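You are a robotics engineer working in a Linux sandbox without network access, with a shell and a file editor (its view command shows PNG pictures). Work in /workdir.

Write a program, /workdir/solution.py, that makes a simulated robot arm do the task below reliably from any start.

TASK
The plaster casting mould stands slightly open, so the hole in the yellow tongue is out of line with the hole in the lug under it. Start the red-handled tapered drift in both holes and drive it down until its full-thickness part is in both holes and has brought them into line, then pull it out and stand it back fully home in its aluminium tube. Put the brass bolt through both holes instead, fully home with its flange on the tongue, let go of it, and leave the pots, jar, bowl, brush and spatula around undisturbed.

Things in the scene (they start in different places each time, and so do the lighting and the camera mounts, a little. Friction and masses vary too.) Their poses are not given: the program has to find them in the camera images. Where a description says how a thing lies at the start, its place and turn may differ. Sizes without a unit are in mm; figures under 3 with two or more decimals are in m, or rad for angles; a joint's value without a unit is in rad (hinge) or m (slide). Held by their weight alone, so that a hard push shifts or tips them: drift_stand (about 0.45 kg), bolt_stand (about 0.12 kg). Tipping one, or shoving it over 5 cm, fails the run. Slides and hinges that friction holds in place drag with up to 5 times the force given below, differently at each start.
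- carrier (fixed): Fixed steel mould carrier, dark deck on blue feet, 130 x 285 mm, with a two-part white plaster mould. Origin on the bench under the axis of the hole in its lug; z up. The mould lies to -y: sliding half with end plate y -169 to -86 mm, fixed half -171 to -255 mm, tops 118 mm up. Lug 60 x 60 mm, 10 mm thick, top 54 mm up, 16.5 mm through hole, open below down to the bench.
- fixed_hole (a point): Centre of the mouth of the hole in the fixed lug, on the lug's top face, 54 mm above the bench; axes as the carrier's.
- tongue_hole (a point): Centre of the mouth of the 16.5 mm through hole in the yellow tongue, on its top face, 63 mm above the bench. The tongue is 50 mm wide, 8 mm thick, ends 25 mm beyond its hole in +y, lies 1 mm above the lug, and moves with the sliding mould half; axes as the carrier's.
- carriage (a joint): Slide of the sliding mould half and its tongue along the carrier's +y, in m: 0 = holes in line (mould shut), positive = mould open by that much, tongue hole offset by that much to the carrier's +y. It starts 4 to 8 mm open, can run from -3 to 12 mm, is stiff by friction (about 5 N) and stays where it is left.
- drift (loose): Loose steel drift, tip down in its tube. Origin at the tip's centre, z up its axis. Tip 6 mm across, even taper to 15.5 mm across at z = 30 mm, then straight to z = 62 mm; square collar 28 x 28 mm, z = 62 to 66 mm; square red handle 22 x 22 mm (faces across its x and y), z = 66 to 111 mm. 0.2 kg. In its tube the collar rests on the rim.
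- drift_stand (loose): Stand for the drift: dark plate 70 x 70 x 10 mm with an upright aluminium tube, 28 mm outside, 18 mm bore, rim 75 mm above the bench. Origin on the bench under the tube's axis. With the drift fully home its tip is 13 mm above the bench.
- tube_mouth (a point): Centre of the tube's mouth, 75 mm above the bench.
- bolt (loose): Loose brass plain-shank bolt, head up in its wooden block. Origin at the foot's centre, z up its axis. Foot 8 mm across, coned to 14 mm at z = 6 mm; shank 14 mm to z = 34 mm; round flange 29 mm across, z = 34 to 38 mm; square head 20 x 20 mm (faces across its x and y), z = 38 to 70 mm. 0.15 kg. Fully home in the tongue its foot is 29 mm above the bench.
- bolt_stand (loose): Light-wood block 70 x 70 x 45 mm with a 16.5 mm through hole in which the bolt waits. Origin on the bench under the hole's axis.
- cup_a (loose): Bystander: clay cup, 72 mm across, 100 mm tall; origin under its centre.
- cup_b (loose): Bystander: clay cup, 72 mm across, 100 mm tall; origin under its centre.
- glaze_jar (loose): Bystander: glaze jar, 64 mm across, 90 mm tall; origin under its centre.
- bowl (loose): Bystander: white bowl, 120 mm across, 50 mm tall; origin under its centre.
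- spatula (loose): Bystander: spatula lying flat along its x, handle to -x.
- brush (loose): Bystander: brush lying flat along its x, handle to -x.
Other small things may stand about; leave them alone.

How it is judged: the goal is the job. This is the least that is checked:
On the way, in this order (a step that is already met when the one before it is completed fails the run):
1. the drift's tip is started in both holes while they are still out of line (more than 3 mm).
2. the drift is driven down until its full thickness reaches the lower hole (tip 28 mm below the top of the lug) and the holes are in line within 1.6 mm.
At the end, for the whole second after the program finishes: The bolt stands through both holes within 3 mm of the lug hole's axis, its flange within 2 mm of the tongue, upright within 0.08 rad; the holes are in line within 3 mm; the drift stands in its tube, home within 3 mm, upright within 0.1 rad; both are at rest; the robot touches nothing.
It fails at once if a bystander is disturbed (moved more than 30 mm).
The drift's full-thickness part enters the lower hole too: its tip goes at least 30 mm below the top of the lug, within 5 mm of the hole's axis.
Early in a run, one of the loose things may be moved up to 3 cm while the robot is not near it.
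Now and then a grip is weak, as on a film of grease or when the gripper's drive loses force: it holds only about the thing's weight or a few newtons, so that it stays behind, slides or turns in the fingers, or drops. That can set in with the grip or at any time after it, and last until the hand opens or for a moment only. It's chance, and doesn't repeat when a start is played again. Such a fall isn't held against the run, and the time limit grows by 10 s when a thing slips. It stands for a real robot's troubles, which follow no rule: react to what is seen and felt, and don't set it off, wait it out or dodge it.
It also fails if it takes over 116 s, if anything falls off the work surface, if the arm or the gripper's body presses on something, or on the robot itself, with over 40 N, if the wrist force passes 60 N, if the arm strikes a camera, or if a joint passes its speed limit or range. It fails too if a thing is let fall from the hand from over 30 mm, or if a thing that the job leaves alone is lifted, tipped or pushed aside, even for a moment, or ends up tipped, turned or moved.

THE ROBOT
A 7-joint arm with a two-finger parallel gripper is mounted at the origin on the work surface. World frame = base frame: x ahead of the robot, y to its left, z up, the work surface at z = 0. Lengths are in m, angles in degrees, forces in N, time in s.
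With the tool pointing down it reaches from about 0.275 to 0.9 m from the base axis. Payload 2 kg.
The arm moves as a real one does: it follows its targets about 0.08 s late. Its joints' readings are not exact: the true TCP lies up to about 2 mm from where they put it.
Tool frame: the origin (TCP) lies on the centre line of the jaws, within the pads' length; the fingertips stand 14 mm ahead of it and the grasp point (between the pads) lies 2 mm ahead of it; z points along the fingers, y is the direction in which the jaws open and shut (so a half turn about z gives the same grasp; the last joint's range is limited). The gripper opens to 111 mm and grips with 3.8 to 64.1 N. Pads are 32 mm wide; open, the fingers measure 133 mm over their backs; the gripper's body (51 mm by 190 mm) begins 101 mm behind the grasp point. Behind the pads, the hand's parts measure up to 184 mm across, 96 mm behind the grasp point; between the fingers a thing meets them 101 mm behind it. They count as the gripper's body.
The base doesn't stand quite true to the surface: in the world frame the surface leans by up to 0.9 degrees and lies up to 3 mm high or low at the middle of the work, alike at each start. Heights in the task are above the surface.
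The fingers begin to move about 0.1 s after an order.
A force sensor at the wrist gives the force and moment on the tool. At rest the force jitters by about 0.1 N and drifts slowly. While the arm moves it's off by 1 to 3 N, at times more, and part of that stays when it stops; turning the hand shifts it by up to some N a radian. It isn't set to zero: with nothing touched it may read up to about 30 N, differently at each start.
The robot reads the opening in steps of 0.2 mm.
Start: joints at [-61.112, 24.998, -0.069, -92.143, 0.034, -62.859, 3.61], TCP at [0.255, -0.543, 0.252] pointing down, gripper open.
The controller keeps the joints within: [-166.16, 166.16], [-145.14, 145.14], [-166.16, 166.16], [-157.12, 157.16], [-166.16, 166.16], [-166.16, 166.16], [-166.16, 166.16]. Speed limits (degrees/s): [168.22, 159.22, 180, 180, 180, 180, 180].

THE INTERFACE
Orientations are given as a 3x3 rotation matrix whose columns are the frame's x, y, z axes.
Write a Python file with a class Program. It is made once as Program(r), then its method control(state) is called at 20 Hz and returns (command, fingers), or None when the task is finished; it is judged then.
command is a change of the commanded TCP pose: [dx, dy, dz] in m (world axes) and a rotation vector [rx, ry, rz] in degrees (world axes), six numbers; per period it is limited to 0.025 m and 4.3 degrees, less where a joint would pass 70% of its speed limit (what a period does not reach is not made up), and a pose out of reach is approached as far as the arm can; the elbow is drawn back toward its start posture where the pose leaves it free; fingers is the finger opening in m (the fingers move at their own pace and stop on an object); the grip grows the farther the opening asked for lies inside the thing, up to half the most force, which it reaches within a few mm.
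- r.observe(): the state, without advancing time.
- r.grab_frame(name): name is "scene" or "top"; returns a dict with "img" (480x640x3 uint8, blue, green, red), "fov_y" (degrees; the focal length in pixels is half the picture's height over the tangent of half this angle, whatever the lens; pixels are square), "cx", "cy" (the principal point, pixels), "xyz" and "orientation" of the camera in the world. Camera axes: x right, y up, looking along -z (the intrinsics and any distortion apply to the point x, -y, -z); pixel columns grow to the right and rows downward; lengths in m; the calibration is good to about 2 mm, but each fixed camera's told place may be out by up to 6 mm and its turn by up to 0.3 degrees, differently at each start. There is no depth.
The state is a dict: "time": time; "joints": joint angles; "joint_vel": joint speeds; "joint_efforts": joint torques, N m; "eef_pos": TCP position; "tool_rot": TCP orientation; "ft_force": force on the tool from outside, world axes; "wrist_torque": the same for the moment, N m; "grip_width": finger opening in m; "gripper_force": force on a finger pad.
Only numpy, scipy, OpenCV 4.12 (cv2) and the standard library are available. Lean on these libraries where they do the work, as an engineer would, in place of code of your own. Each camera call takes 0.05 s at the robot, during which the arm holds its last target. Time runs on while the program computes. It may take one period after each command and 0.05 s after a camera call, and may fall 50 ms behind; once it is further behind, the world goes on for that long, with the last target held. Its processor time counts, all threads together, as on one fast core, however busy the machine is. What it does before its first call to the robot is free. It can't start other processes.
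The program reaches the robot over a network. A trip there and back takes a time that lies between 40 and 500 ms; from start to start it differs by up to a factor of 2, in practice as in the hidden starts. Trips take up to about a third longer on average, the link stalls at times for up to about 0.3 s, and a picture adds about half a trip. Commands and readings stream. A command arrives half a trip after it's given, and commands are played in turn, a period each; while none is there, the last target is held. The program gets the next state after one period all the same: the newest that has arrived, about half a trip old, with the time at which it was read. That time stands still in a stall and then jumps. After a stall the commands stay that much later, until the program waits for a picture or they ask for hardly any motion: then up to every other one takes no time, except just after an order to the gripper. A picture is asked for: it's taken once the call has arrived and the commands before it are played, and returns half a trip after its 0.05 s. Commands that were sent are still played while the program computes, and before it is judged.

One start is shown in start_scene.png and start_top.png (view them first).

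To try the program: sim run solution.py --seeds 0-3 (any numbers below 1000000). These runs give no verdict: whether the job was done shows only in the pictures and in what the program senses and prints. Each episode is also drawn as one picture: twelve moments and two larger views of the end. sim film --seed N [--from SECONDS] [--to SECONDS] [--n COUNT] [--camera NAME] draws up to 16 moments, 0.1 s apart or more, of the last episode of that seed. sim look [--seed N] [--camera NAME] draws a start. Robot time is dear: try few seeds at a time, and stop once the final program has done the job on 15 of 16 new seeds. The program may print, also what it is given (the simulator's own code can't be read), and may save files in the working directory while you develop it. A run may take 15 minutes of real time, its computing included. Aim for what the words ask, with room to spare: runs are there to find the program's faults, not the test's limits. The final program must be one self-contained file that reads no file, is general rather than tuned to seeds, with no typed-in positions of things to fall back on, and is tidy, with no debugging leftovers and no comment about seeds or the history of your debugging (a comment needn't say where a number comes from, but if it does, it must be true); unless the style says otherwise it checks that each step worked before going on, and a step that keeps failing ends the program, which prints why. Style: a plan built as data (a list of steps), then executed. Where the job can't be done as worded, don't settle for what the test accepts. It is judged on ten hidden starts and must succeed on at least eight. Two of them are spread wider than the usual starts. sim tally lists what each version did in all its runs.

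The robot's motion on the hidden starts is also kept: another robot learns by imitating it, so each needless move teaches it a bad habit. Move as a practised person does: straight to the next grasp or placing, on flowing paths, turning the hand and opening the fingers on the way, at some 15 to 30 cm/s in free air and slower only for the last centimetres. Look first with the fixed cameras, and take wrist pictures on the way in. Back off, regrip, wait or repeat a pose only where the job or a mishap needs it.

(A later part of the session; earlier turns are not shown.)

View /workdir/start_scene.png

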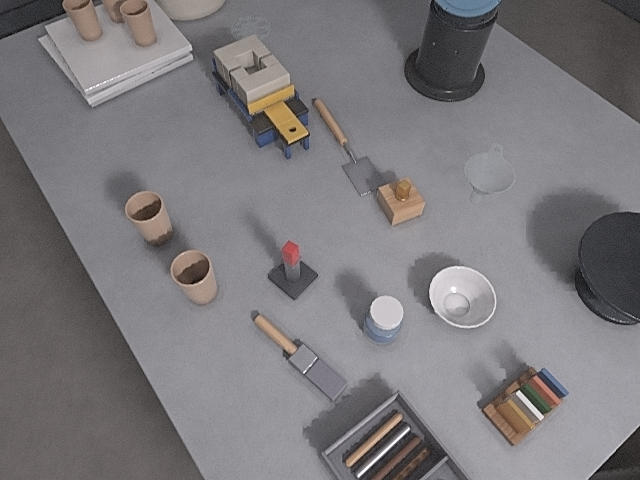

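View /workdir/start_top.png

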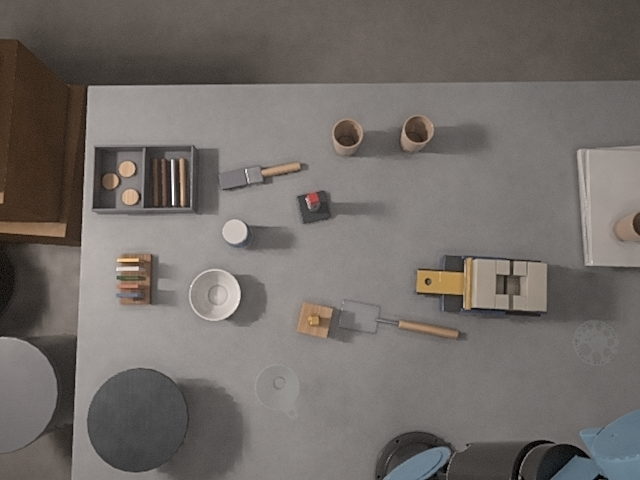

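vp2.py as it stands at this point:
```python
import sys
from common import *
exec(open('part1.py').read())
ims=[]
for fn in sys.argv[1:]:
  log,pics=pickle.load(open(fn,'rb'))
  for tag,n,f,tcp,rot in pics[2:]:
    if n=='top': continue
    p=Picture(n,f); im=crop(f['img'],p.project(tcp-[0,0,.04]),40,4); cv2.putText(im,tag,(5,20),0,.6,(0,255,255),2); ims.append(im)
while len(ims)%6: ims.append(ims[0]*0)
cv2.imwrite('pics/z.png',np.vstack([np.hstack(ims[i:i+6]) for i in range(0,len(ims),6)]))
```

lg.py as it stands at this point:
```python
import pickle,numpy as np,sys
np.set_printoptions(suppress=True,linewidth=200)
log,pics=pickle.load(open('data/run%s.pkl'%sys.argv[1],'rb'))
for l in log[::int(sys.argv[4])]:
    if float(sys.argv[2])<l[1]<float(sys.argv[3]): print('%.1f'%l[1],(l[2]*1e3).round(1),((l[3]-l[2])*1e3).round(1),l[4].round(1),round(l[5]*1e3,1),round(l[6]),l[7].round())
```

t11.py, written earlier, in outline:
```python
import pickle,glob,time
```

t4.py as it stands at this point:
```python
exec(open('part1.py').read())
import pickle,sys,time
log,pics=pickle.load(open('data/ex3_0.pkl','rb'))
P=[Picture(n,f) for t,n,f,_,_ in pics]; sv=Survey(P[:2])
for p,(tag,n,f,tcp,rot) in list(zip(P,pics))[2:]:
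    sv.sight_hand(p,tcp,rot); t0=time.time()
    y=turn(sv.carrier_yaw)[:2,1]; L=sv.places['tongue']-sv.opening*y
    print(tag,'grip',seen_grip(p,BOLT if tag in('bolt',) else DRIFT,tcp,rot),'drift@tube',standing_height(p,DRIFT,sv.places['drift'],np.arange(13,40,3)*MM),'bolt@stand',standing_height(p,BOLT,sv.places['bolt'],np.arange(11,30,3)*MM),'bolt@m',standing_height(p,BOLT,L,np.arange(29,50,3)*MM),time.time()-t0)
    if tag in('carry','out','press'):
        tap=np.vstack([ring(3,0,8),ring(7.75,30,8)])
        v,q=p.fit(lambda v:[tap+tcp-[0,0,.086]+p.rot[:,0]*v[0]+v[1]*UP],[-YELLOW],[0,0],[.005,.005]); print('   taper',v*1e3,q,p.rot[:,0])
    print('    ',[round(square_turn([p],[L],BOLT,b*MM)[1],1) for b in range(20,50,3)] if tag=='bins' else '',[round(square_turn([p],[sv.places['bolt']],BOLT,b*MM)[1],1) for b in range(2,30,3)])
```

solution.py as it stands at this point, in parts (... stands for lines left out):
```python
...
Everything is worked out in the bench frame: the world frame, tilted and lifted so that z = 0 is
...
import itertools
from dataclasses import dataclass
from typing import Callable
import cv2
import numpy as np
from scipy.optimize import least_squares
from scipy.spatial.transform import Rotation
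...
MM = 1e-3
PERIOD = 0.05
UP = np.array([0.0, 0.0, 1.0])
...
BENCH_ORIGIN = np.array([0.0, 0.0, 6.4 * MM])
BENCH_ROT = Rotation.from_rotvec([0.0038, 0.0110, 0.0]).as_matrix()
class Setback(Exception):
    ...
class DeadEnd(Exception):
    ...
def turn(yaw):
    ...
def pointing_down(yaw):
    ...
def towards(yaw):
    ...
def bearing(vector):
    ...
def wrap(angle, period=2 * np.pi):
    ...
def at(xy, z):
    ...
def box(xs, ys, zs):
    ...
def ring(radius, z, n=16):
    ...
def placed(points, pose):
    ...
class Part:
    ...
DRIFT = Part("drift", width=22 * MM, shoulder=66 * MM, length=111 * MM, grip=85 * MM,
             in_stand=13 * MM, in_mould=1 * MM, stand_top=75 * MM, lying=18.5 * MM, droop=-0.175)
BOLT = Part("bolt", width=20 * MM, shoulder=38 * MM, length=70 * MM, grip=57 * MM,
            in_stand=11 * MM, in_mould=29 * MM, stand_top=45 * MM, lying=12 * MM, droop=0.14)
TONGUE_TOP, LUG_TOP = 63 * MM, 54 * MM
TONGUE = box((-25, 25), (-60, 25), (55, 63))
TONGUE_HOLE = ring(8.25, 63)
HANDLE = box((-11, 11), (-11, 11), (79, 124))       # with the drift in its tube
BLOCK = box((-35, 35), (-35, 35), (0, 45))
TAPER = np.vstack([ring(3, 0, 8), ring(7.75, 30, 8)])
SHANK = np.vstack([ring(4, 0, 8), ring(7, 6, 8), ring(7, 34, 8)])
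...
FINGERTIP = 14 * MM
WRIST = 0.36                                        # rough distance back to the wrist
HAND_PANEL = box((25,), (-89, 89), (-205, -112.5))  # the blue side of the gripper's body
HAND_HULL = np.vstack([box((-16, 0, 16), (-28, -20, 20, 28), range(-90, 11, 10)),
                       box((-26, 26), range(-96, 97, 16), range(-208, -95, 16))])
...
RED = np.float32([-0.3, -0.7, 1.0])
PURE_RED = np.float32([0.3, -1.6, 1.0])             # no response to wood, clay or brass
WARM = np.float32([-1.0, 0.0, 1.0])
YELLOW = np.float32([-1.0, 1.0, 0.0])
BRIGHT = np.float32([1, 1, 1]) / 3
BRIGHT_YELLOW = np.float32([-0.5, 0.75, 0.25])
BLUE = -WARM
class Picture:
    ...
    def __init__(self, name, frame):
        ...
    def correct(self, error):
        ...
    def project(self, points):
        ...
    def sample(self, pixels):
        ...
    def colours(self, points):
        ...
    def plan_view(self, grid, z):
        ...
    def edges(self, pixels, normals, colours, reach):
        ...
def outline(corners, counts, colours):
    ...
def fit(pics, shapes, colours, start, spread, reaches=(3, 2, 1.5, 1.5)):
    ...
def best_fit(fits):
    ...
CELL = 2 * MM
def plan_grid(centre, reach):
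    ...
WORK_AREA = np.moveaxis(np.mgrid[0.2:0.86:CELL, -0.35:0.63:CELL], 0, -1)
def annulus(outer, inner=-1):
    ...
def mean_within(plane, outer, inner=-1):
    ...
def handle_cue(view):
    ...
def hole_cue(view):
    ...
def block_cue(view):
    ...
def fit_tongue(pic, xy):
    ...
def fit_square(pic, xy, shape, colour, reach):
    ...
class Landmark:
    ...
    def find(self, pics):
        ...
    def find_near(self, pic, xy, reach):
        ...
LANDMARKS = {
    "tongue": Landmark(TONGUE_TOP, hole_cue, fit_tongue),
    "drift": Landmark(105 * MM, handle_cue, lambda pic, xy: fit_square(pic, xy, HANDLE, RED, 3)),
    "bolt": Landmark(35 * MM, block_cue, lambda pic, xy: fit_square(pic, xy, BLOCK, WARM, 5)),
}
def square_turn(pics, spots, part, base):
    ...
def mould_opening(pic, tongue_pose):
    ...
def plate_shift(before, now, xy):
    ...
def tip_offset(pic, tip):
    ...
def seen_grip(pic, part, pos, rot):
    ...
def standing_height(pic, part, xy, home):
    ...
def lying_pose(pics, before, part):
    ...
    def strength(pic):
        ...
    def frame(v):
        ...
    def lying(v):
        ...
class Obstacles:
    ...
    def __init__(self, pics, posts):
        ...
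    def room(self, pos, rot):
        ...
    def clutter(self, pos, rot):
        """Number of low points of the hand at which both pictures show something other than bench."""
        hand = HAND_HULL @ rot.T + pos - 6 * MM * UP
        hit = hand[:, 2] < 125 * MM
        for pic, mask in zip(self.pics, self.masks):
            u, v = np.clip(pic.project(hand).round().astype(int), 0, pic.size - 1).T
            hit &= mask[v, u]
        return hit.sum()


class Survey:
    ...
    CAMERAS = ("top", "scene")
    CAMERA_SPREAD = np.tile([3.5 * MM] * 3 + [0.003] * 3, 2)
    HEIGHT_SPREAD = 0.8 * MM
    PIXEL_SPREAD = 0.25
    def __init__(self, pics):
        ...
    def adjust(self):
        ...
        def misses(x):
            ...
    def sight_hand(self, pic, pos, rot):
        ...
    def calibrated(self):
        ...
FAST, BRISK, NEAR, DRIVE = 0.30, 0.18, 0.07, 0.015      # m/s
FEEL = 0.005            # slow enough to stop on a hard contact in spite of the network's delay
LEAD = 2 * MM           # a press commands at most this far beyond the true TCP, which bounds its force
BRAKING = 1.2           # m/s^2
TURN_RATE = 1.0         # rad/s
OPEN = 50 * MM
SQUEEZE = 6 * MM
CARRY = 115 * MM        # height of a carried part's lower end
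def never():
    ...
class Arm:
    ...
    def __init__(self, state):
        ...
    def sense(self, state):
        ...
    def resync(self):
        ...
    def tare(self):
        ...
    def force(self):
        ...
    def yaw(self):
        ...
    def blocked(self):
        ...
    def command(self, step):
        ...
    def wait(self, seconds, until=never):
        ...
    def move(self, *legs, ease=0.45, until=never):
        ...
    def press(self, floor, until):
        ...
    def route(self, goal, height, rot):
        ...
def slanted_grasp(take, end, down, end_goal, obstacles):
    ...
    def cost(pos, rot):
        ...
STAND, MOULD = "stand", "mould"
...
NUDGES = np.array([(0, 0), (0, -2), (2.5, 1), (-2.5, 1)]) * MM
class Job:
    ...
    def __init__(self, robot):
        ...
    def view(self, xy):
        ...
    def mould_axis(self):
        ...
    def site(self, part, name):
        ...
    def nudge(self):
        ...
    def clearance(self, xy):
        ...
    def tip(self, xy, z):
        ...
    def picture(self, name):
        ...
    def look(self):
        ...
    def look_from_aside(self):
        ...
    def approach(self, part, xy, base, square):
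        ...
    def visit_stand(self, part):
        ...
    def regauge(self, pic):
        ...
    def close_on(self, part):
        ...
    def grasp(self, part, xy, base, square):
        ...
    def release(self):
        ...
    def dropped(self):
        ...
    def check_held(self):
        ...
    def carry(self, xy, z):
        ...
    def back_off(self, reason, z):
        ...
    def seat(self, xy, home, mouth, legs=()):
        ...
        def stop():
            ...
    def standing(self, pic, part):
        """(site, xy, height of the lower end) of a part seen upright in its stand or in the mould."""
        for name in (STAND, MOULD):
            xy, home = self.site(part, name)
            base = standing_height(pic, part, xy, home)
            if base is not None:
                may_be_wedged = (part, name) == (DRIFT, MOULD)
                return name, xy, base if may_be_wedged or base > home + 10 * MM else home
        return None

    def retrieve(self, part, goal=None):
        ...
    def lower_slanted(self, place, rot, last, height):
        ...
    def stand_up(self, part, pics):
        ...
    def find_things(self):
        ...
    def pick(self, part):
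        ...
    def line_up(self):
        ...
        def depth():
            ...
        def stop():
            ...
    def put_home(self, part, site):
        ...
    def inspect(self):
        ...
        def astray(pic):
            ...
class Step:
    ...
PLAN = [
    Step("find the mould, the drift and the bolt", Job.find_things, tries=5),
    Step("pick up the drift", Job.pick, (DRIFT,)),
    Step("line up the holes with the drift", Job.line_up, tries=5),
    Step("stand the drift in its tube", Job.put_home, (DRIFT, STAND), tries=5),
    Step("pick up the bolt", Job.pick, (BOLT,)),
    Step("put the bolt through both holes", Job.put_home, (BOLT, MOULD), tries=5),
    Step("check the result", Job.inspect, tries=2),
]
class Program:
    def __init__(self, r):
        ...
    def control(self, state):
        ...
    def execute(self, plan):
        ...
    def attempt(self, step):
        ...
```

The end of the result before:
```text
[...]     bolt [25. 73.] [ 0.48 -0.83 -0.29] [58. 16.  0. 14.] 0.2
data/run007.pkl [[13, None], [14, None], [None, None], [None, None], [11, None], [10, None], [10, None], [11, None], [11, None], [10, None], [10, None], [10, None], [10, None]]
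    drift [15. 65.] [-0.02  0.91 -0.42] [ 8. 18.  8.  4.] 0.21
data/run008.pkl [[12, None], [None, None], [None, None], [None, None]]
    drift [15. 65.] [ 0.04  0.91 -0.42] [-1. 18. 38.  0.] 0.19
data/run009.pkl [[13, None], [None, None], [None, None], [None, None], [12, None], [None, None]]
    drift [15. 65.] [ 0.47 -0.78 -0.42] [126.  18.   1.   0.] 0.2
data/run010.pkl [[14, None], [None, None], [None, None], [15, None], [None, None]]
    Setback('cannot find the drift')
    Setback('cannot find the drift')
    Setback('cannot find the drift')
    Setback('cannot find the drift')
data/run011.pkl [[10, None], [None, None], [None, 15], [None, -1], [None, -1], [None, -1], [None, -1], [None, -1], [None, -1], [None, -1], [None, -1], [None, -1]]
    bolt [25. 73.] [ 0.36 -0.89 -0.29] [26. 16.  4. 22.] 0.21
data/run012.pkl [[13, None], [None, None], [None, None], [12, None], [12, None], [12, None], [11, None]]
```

```bash
cd /workdir; python3 - <<'E'
s=open('solution.py').read()
def rep(a,b):
    global s
    assert s.count(a)==1,(s.count(a),a); s=s.replace(a,b)
rep('''        hit = hand[:, 2] < 125 * MM
''','''        hit = hand[:, 2] < 125 * MM
        for xy, radius, _ in self.posts:    # these are known better than the pictures show them
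            hit &= np.linalg.norm(hand[:, :2] - xy, axis=1) > radius + 15 * MM
''')
rep("return name, xy, base if may_be_wedged or","return name, xy, max(base, home) if may_be_wedged or")
open('solution.py','w').write(s)
E
python3 t11.py | grep -E "bolt"
cat solution.py hook.py > dev.py; cat >> dev.py <<'E'
def _moved(s,j,a):
    if not j.stands and 'm' not in _S: _S['m']=1; j.stands[BOLT]=(j.survey.places['bolt']+[.022,.02],None)
INJ=[_moved,lambda s,j,a: s.startswith('stand') and j.held is DRIFT and a.pos[2]>.101,
     lambda s,j,a: s.startswith('put') and j.held is BOLT and np.linalg.norm(a.pos[:2]-j.lug)<.003 and a.pos[2]<.1185]
E
sim run dev.py --seeds 6
cat solution.py hook.py > dev.py; cat >> dev.py <<'E'
INJ=[lambda s,j,a: j.held is BOLT and np.linalg.norm(a.pos[:2]-j.stands[BOLT][0])>.06]
E
sim run dev.py --seeds 9,10
```

```text
    bolt [15. 83.] [-0.55  0.83 -0.12] [24. 17.  0.  0.] 0.22
    bolt [15. 83.] [-0.28  0.95 -0.12] [ 3. 17.  0.  0.] 0.21
    bolt [25. 73.] [ 0.73 -0.62 -0.29] [58. 16.  0.  0.] 0.22
    bolt [25. 73.] [ 0.36 -0.89 -0.29] [26. 16.  0.  2.] 0.21
seed 6: ran (48.91 s, 0.28 s of it while the program computed)
  peaks (forces smoothed over 0.04 s; joint_speed as a share of its limit): {'wrist_N': 24.39, 'joint_speed': 0.36}
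  printed:
      INJECT 1 16.9167 [ 0.643 -0.051  0.102]
    18.5 s, stand the drift in its tube: the drift slipped out of the fingers
    the bolt's stand has moved 28 mm
    the bolt now hangs 9 mm low in the fingers
      INJECT 2 44.0 [ 0.643 -0.051  0.118]
    done after 47.3 s
    data/run013.pkl
seed 6 drawn, picture: /workdir/pics/film_30_6.png
1 run
seed 9: stopped at 42.75 s: the arm or the gripper's body pressed on something with over 40 N (arm wrist1 on banding_wheel_c4) (42.75 s, 0.48 s of it while the program computed)
  peaks (forces smoothed over 0.04 s; joint_speed as a share of its limit): {'wrist_N': 10.8, 'joint_speed': 0.35}
  printed:
      INJECT 0 25.4667 [0.521 0.277 0.202]
    27.6 s, put the bolt through both holes: the bolt slipped out of the fingers
    the bolt lies on the bench
seed 10: ran (46.49 s, 0.57 s of it while the program computed)
  peaks (forces smoothed over 0.04 s; joint_speed as a share of its limit): {'wrist_N': 16.86, 'joint_speed': 0.37}
  printed:
    the drift now hangs 6 mm low in the fingers
      INJECT 0 31.7333 [0.651 0.139 0.172]
    33.3 s, put the bolt through both holes: the bolt slipped out of the fingers
    38.7 s, put the bolt through both holes: cannot find the bolt
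    40.9 s, put the bolt through both holes: cannot find the bolt
    43.0 s, put the bolt through both holes: cannot find the bolt
    44.8 s, put the bolt through both holes: cannot find the bolt
    stopping, could not put the bolt through both holes: it failed 5 times
    data/run014.pkl
seed 9 drawn, picture: /workdir/pics/film_32_9.png
seed 10 drawn, picture: /workdir/pics/film_32_10.png
2 run
```

```bash
cd /workdir; python3 vp2.py data/run013.pkl data/run014.pkl; python3 lg.py 013 40 48 5;  python3 lg.py 014 9 30 12
```

View /workdir/pics/z.png

View /workdir/pics/film_32_10.png

```text
40.2 [390.1 255.1 173.8] [ 108.2 -130.8   -1.8] [0.  3.6 2.2] 19.8 32 [  46.   20.  -11. -113.    6.  -47.   38.]
40.4 [429.3 207.2 173.8] [ 117.4 -141.4   -1.8] [-0.3  3.1  1.7] 19.8 19 [  38.   21.  -10. -112.    6.  -47.   25.]
40.7 [487.2 136.7 173.9] [ 107.8 -129.6   -1.9] [-1.2  3.   0.4] 19.8 32 [  26.   23.   -8. -108.    5.  -49.    7.]
41.0 [532.2  81.9 173.9] [ 104.1 -124.8   -8. ] [1.2 2.7 1.6] 19.8 32 [  17.   26.   -6. -104.    4.  -51.   -6.]
41.2 [582.   21.2 174. ] [ 61.3 -72.6 -37.9] [0.1 3.2 1.1] 19.8 32 [  8.  29.  -3. -98.   2. -53. -19.]
41.4 [620.  -25.2 173.3] [ 23.3 -26.3 -43.3] [0.1 2.5 3. ] 19.8 32 [  2.  32.  -1. -93.   1. -55. -28.]
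42.4 [642.9 -51.3 130.4] [ 0.4 -0.2 -0.2] [-0.1  0.1  0. ] 19.8 32 [ -2.  37.   1. -91.  -0. -53. -33.]
42.6 [643.2 -51.6 130.5] [ 0.1  0.1 -0.4] [-0.   0.2 -0.1] 19.8 32 [ -2.  37.   1. -91.  -0. -53. -33.]
42.9 [643.4 -51.6 130.5] [-0.   0.1 -1.7] [0.1 0.1 0. ] 19.8 32 [ -2.  37.   1. -91.  -0. -53. -33.]
43.1 [643.6 -51.5 130.7] [-0.3  0.1 -3.1] [0.1 0.1 0.2] 19.8 32 [ -2.  37.   1. -91.  -0. -53. -33.]
43.4 [644.  -51.6 130.4] [-0.7  0.1 -4.1] [0.5 0.1 0.1] 19.8 32 [ -2.  37.   1. -91.  -0. -53. -33.]
43.6 [643.6 -51.6 129.1] [-0.3  0.1 -5.7] [ 0.2  0.2 -0.1] 19.8 32 [ -2.  37.   1. -91.  -0. -52. -33.]
43.9 [643.3 -51.5 127.1] [-0.   0.1 -7.5] [0.  0.5 0.2] 19.8 32 [ -2.  37.   1. -91.  -0. -52. -33.]
44.1 [643.4 -51.6 125.9] [ -0.1   0.1 -10. ] [-0.   0.4  0.5] 19.8 32 [ -2.  37.   1. -92.  -0. -52. -33.]
44.4 [643.2 -51.5 122. ] [  0.1   0.1 -12.2] [-0.3  0.2 -0.2] 19.8 32 [ -2.  37.   1. -92.  -0. -52. -33.]
44.6 [643.3 -51.6 118.9] [  0.1   0.1 -17.3] [0.3 0.2 0.2] 19.8 32 [ -2.  37.   1. -92.  -0. -51. -33.]
44.9 [643.5 -51.6 114.3] [ -0.2   0.1 -16.2] [0.1 0.1 1.7] 30.9 0 [ -2.  38.   1. -92.  -0. -51. -33.]
45.1 [643.2 -51.5 105.6] [ 0.1  0.1 -8.7] [0.3 0.5 1.8] 31.1 0 [ -2.  38.   1. -92.  -0. -50. -33.]
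45.4 [643.1 -51.6  99.3] [ 0.1  0.1 -1.7] [-1.6  1.3 16.7] 20.0 32 [ -2.  39.   1. -93.  -0. -49. -33.]
45.6 [643.2 -51.6  99.2] [-0.1  0.   0. ] [-3.1  2.1 17.8] 20.0 32 [ -2.  39.   1. -93.  -0. -49. -33.]
45.8 [643.6 -51.8  99.2] [-0.5  0.2  6.9] [-3.8  1.7 19.6] 20.0 32 [ -2.  39.   1. -93.  -1. -49. -33.]
46.1 [643.4 -51.8  99.2] [-0.3  0.2 47.2] [-0.1  0.3  1.7] 26.2 0 [ -2.  39.   1. -93.  -1. -49. -33.]
46.3 [643.  -51.7  99. ] [ 0.1  0.1 75. ] [-0.2  0.2  1.5] 48.8 0 [ -2.  39.   1. -93.  -1. -49. -33.]
46.6 [641.8 -51.6 122.5] [ 1.3  0.  52.5] [-0.8  0.4  0.9] 50.1 0 [ -2.  37.   1. -92.  -1. -52. -33.]
9.6 [586.7 149.9 202.4] [ 63.9 -55.  -41.7] [-0.1 -1.2 -2.3] 21.9 32 [ 14.  28.   6. -95.  -3. -58.  -3.]
10.9 [650.6  95.  158.8] [ 0.6 -0.4 -4.8] [0.  0.2 0.3] 21.9 32 [  8.  35.   6. -89.  -4. -56. -14.]
11.5 [651.7  94.1 154.6] [-0.2 -0.3 -6.9] [ 0.3  0.  -0.1] 21.9 32 [  8.  35.   5. -89.  -3. -56. -14.]
12.1 [651.6  93.9 148.8] [-0.3 -0.7 -4.1] [0.  0.2 0.4] 21.9 32 [  8.  36.   5. -89.  -3. -55. -14.]
12.7 [651.3  93.2 145.8] [-0.2 -0.6 -4. ] [ 0.1 -0.1  0.4] 21.9 32 [  9.  36.   4. -89.  -3. -55. -15.]
13.3 [651.3  93.  142.9] [-0.4 -0.8 -4. ] [0.6 1.3 1. ] 21.9 32 [  9.  36.   4. -89.  -2. -55. -15.]
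13.9 [651.4  92.9 140.1] [-0.4 -0.7 -4.2] [1.9 4.4 2.5] 21.9 32 [  9.  37.   3. -90.  -2. -54. -15.]
14.4 [651.5  93.2 137.6] [-0.8 -1.5 -8.9] [1.4 5.7 2.6] 21.9 32 [  9.  37.   3. -90.  -2. -54. -15.]
15.1 [651.8  93.8 131.5] [ -1.4  -3.1 -11.7] [2.8 7.6 3.6] 21.9 32 [  9.  37.   3. -90.  -1. -53. -16.]
15.6 [651.8  93.8 123.8] [ -1.7  -3.9 -13. ] [1.4 8.7 6.9] 21.9 32 [  9.  38.   3. -90.  -1. -53. -16.]
16.3 [651.2  92.5 113.7] [ -1.2  -2.7 -12. ] [2.  8.1 4.7] 21.9 32 [ 10.  38.   2. -91.  -1. -51. -16.]
16.9 [651.   91.8 105. ] [-0.9 -2.  -6. ] [1.9 7.8 4.4] 21.9 32 [ 10.  39.   2. -91.  -1. -51. -16.]
17.5 [651.   91.8  99.7] [ 0.  0. 27.] [2.4 7.4 2.9] 21.9 32 [ 10.  39.   2. -91.  -1. -50. -16.]
18.1 [650.8  92.  116.2] [-45.1  39.2  83.8] [ 5.   7.  -2.6] 21.9 32 [ 10.  38.   2. -90.  -1. -52. -16.]
18.7 [615.  119.7 199.4] [-145.1  129.9    0.6] [ 0.5 -0.7 -1.2] 21.9 32 [ 14.  31.   1. -91.  -0. -59.  -9.]
19.3 [470.6 246.8 200. ] [-57.2  52.  -30. ] [-1.2  0.3  0.4] 21.9 32 [  34.   23.   -3. -104.    2.  -54.   20.]
20.6 [413.4 298.4 170.4] [  0.    0.4 -12.1] [-0.3  0.  -0. ] 21.9 32 [  42.   23.   -4. -109.    3.  -49.   34.]
21.2 [413.8 299.  159.1] [ -0.3  -0.1 -42.1] [-0.2  0.2 -0.1] 21.9 32 [  42.   24.   -4. -110.    3.  -47.   34.]
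21.8 [413.4 298.8 119. ] [  0.    0.  -12.9] [ 0.   0.6 -0.9] 21.9 32 [  42.   27.   -3. -112.    3.  -42.   34.]
22.4 [413.6 299.  107.2] [-0.2 -0.2 -2.7] [-0.2 -0.   0.2] 21.9 32 [  42.   28.   -3. -112.    3.  -40.   33.]
23.0 [413.3 298.7 104.8] [ 0.1  0.1 -2. ] [-0.2  0.  -0. ] 21.9 32 [  42.   28.   -3. -112.    3.  -40.   33.]
23.6 [413.3 298.7 103.1] [ 0.1  0.1 -2. ] [-0.2  0.  -0.1] 21.9 32 [  42.   28.   -3. -112.    3.  -40.   33.]
24.2 [413.3 298.7 101.4] [ 0.1  0.1 -1.4] [-0.2  0.1 -0. ] 21.9 32 [  42.   29.   -3. -112.    3.  -39.   33.]
24.8 [413.5 298.9 100.5] [-0.   0.  -1.9] [-0.1  0.4  0.1] 21.9 32 [  42.   29.   -3. -112.    3.  -39.   33.]
25.3 [413.6 298.9  99.5] [-0.1 -0.  -2. ] [-0.1  0.1 -0.2] 21.9 32 [  42.   29.   -3. -112.    4.  -39.   33.]
25.9 [413.6 298.9  99.3] [-0.   0.  11.3] [-3.1 -0.4 18.1] 21.9 32 [  42.   29.   -4. -112.    4.  -39.   33.]
26.6 [412.2 297.9 110.6] [ 49.  -23.2  48.4] [ 0.3 -0.4  0.2] 50.1 0 [  42.   28.   -4. -112.    3.  -41.   33.]
27.2 [458.9 277.1 163.1] [ 97.6 -50.6  -4.1] [0.6 0.5 2. ] 50.1 0 [  35.   25.   -0. -107.    1.  -48.   14.]
27.8 [554.5 227.7 162.7] [ 86.7 -44.1  -9.1] [0.9 0.4 1.7] 50.1 0 [ 20.  29.   8. -99.  -4. -52. -25.]
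29.1 [643.6 182.6 150.7] [  2.1   4.  -11. ] [1.6 0.5 1.7] 50.1 0 [ 11.  35.  13. -89.  -8. -57. -62.]
29.8 [648.  187.7 137.3] [  3.7  12.8 -68.5] [ 1.3 -0.1  4.2] 50.1 0 [ 12.  37.  12. -89.  -8. -55. -61.]
```

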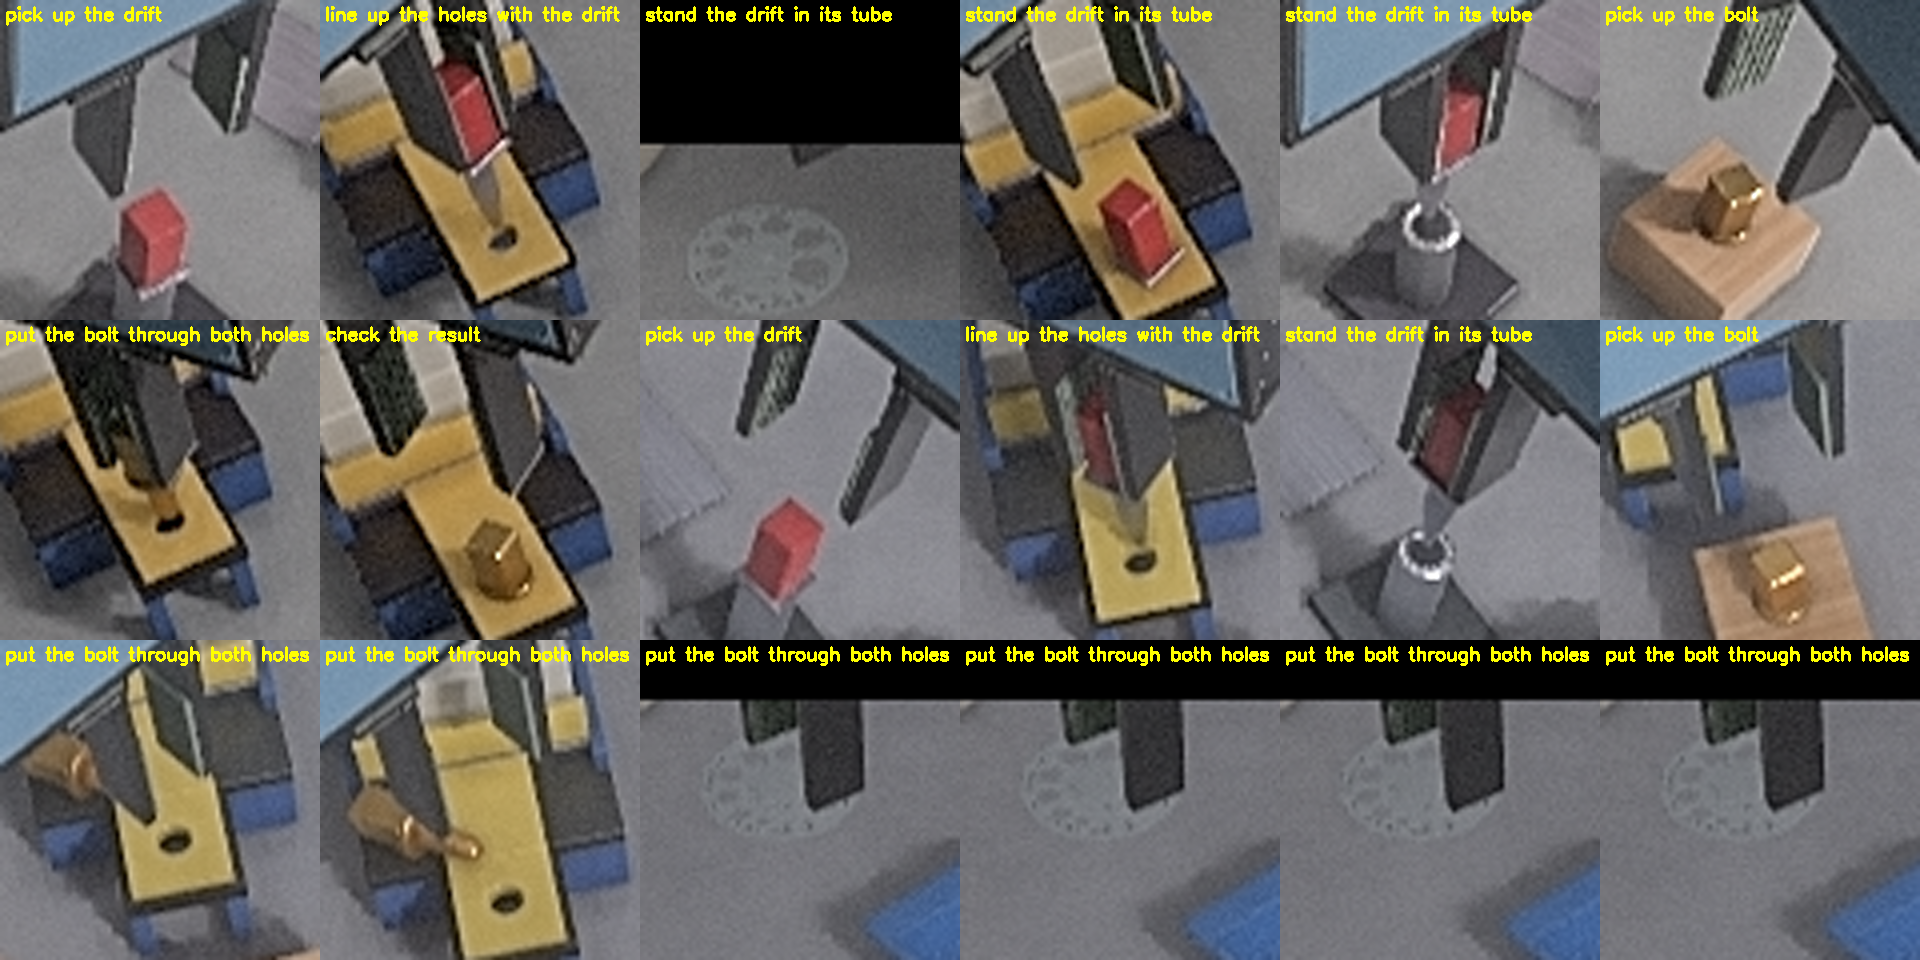

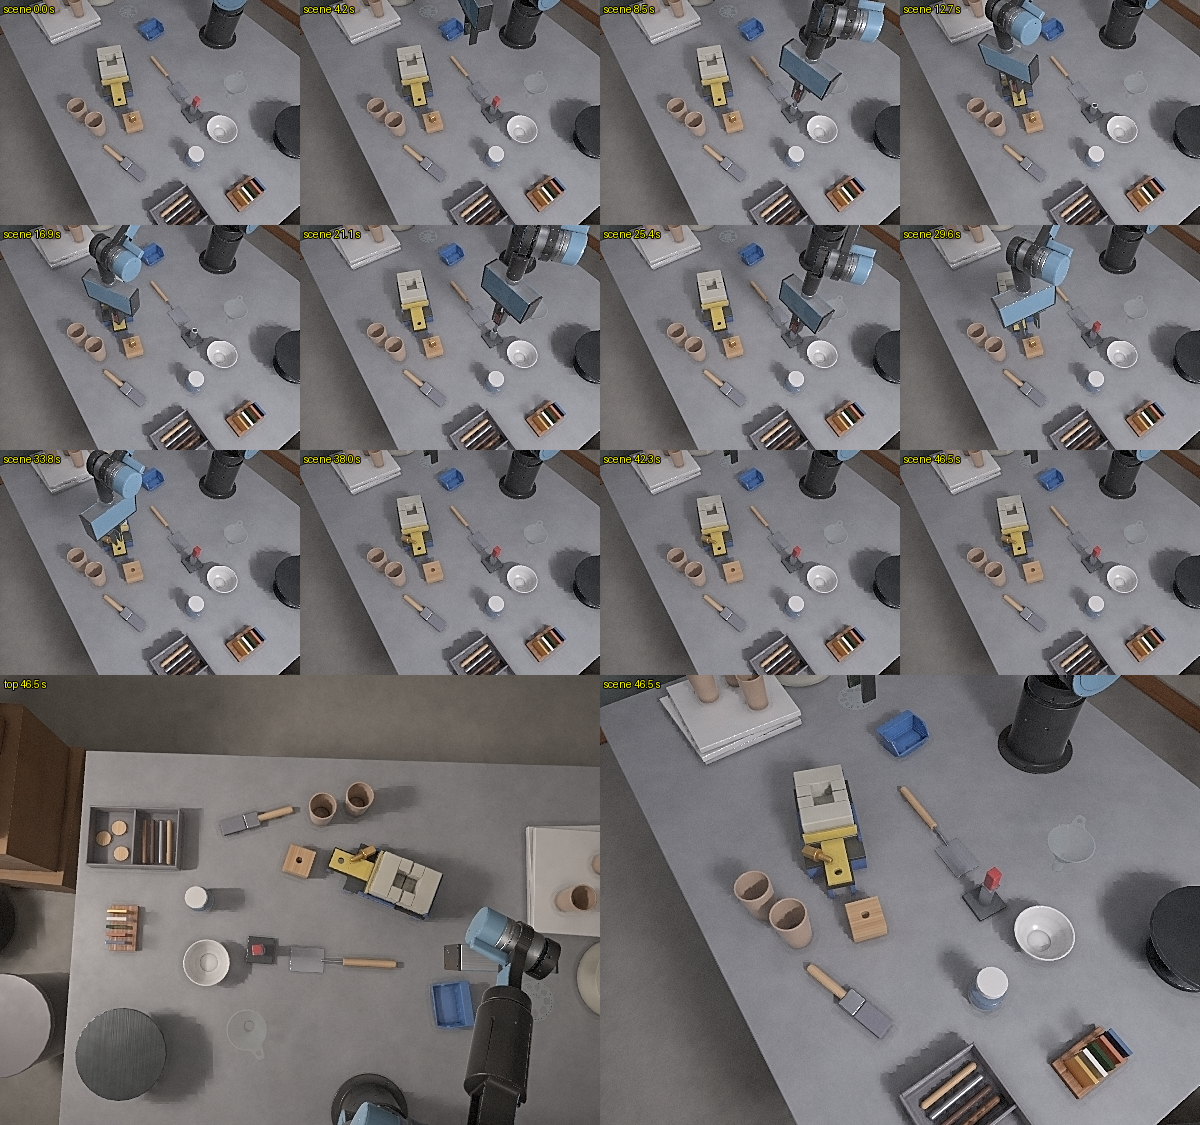

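```bash
cd /workdir; cat > t12.py <<'E'
from t11 import *
def sg(pic, part, pos, rot, k, lvl, xs):
    far = -np.sign((pic.pos - pos) @ rot[:, 1])
    zs = np.arange(-40, 14, 0.5)
    points = box(xs, (far * (part.width / 2 / MM),), zs).reshape(len(xs), len(zs), 3)
    c=pic.colours(points @ rot.T + pos).mean(0); line=c@WARM/(c@BRIGHT+k)*(k+60)/100
    bare = zs[(zs < zs[line.argmax()]) & (line < lvl)]
    return (part.length-part.grip)*1e3+bare.max() if len(bare) and line.max()>lvl*1.2 else np.nan
R=[]
for fn in ['data/ex3_0.pkl']+sorted(glob.glob('data/run*'))[1:]:
    log=pickle.load(open(fn,'rb'))[0]
    for sv,tag,p,prev,tcp,rot in replay(fn):
        if tag[:4] in('alig','stow','fit ','line','stan','put ','carr','back','bolt') and rot[2,2]<-.99 and prev is not None and prev.name!='top' or tag[:4] in('alig',):
            part=BOLT if 'bolt' in tag else DRIFT
            near=min(log,key=lambda l:np.linalg.norm(l[2]-tcp)+(l[0]!=tag))
            if abs(near[5]-part.width)>.001: continue
            g=seen_grip(p,part,tcp,rot); r=[(g-part.grip)*1e3 if g else np.nan]+[sg(p,part,tcp,rot,k,l,xs) for xs in((2,5,8),(-7,-4,-1,2)) for k,l in((1e4,.1),(20,.2),(20,.3),(60,.15))]
            R.append(r); print(fn[-7:-4],part.name[0],np.round(r,1))
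print(np.nanmedian(R,0),np.nanstd(R,0).round(1))
E
python3 t12.py
```

```text
3_0 d [-0.5 -5.5 -4.5 -2.5 -5.  -4.5 -3.   2.5 -3.5]
3_0 d [ 1.  -4.  -2.   8.  -3.  -3.  -1.   6.5 -2. ]
3_0 b [-2.5 -5.5  3.5  nan -5.  -2.   6.5  nan  1.5]
001 d [ -1.5 -13.5  -8.   -4.5 -10.  -11.   -6.5  -4.   -8. ]
001 d [ -3.5 -14.   -9.   -6.  -12.  -11.   -7.5  -5.   -9. ]
001 b [ -3.5  -8.5  -4.    7.5  -5.5 -11.   -7.5  -4.5  -8.5]
002 d [ 2.  -2.5  2.   4.   0.5 -1.   2.   4.5  1. ]
002 d [ 3.  -0.5  3.5  nan  2.   5.   8.   nan  6.5]
002 b [ 4.5  2.  10.5  nan  4.5  5.5  8.   nan  6. ]
003 d [-1.5 -5.   0.5  2.5 -1.  -3.5 -3.  -1.  -3. ]
003 d [-0.  -5.   1.   3.  -0.5 -8.  -5.5 -0.  -6.5]
003 b [-1.  -3.5 -1.   2.5 -2.  -0.5 -1.   0.5 -0.5]
005 d [ 2.5 -9.  -5.  -2.5 -7.  -8.  -5.  -3.5 -6. ]
005 d [ -3.5   nan -11.   -7.  -12.   -8.5  -6.5  -5.5  -7. ]
007 d [  2.   -9.5  -4.5  -3.   -5.5 -12.5  -9.   -6.5 -10. ]
007 d [ -4.5   nan -10.   -8.  -12.   -9.   -6.5  -4.5  -7.5]
007 b [-11.5 -14.5  -5.5   nan  -7.5 -13.   -2.5   9.   -7.5]
007 b [-10.5 -13.    0.    nan  -6.  -12.   -2.5   nan  -8. ]
007 b [-13.  -17.  -11.5   nan -13.  -14.   -5.   11.   -8.5]
009 d [-0.5 -6.5 -2.   1.  -5.  -6.  -0.   2.5 -3.5]
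010 d [-0.  -4.   0.5  2.  -1.  -2.5 -0.   3.  -1. ]
011 d [ 4.5 -3.5 -5.  -1.  -4.5 -3.  -2.5  0.5 -2.5]
011 d [  2.   -7.5  -5.5  -2.5  -6.5   nan -13.5  -4.5   nan]
012 d [-1.  -7.5 -1.5  0.5 -3.5 -6.5 -1.   1.  -3. ]
012 d [-2.  -9.  -1.5  1.5 -4.5 -8.  -1.5  1.5 -4. ]
013 d [-0.  -9.5 -9.  -5.  -9.  -7.5 -7.  -4.5 -7.5]
013 d [ 5.  -2.   1.5  7.5 -0.   2.5  6.5 10.   5. ]
013 b [ 9.   7.5  8.   nan  7.5  9.  11.   nan 10. ]
014 d [ 1.5 -1.   3.5  nan  1.5 -0.5  3.5  8.   1.5]
014 d [ 6.5  4.   nan  nan  6.   5.5 10.   nan  7.5]
[-0.25 -5.5  -2.    0.5  -4.75 -6.   -2.5   0.5  -3.5 ] [4.8 5.6 5.3 4.6 5.2 6.1 6.  5.2 5.5]
```

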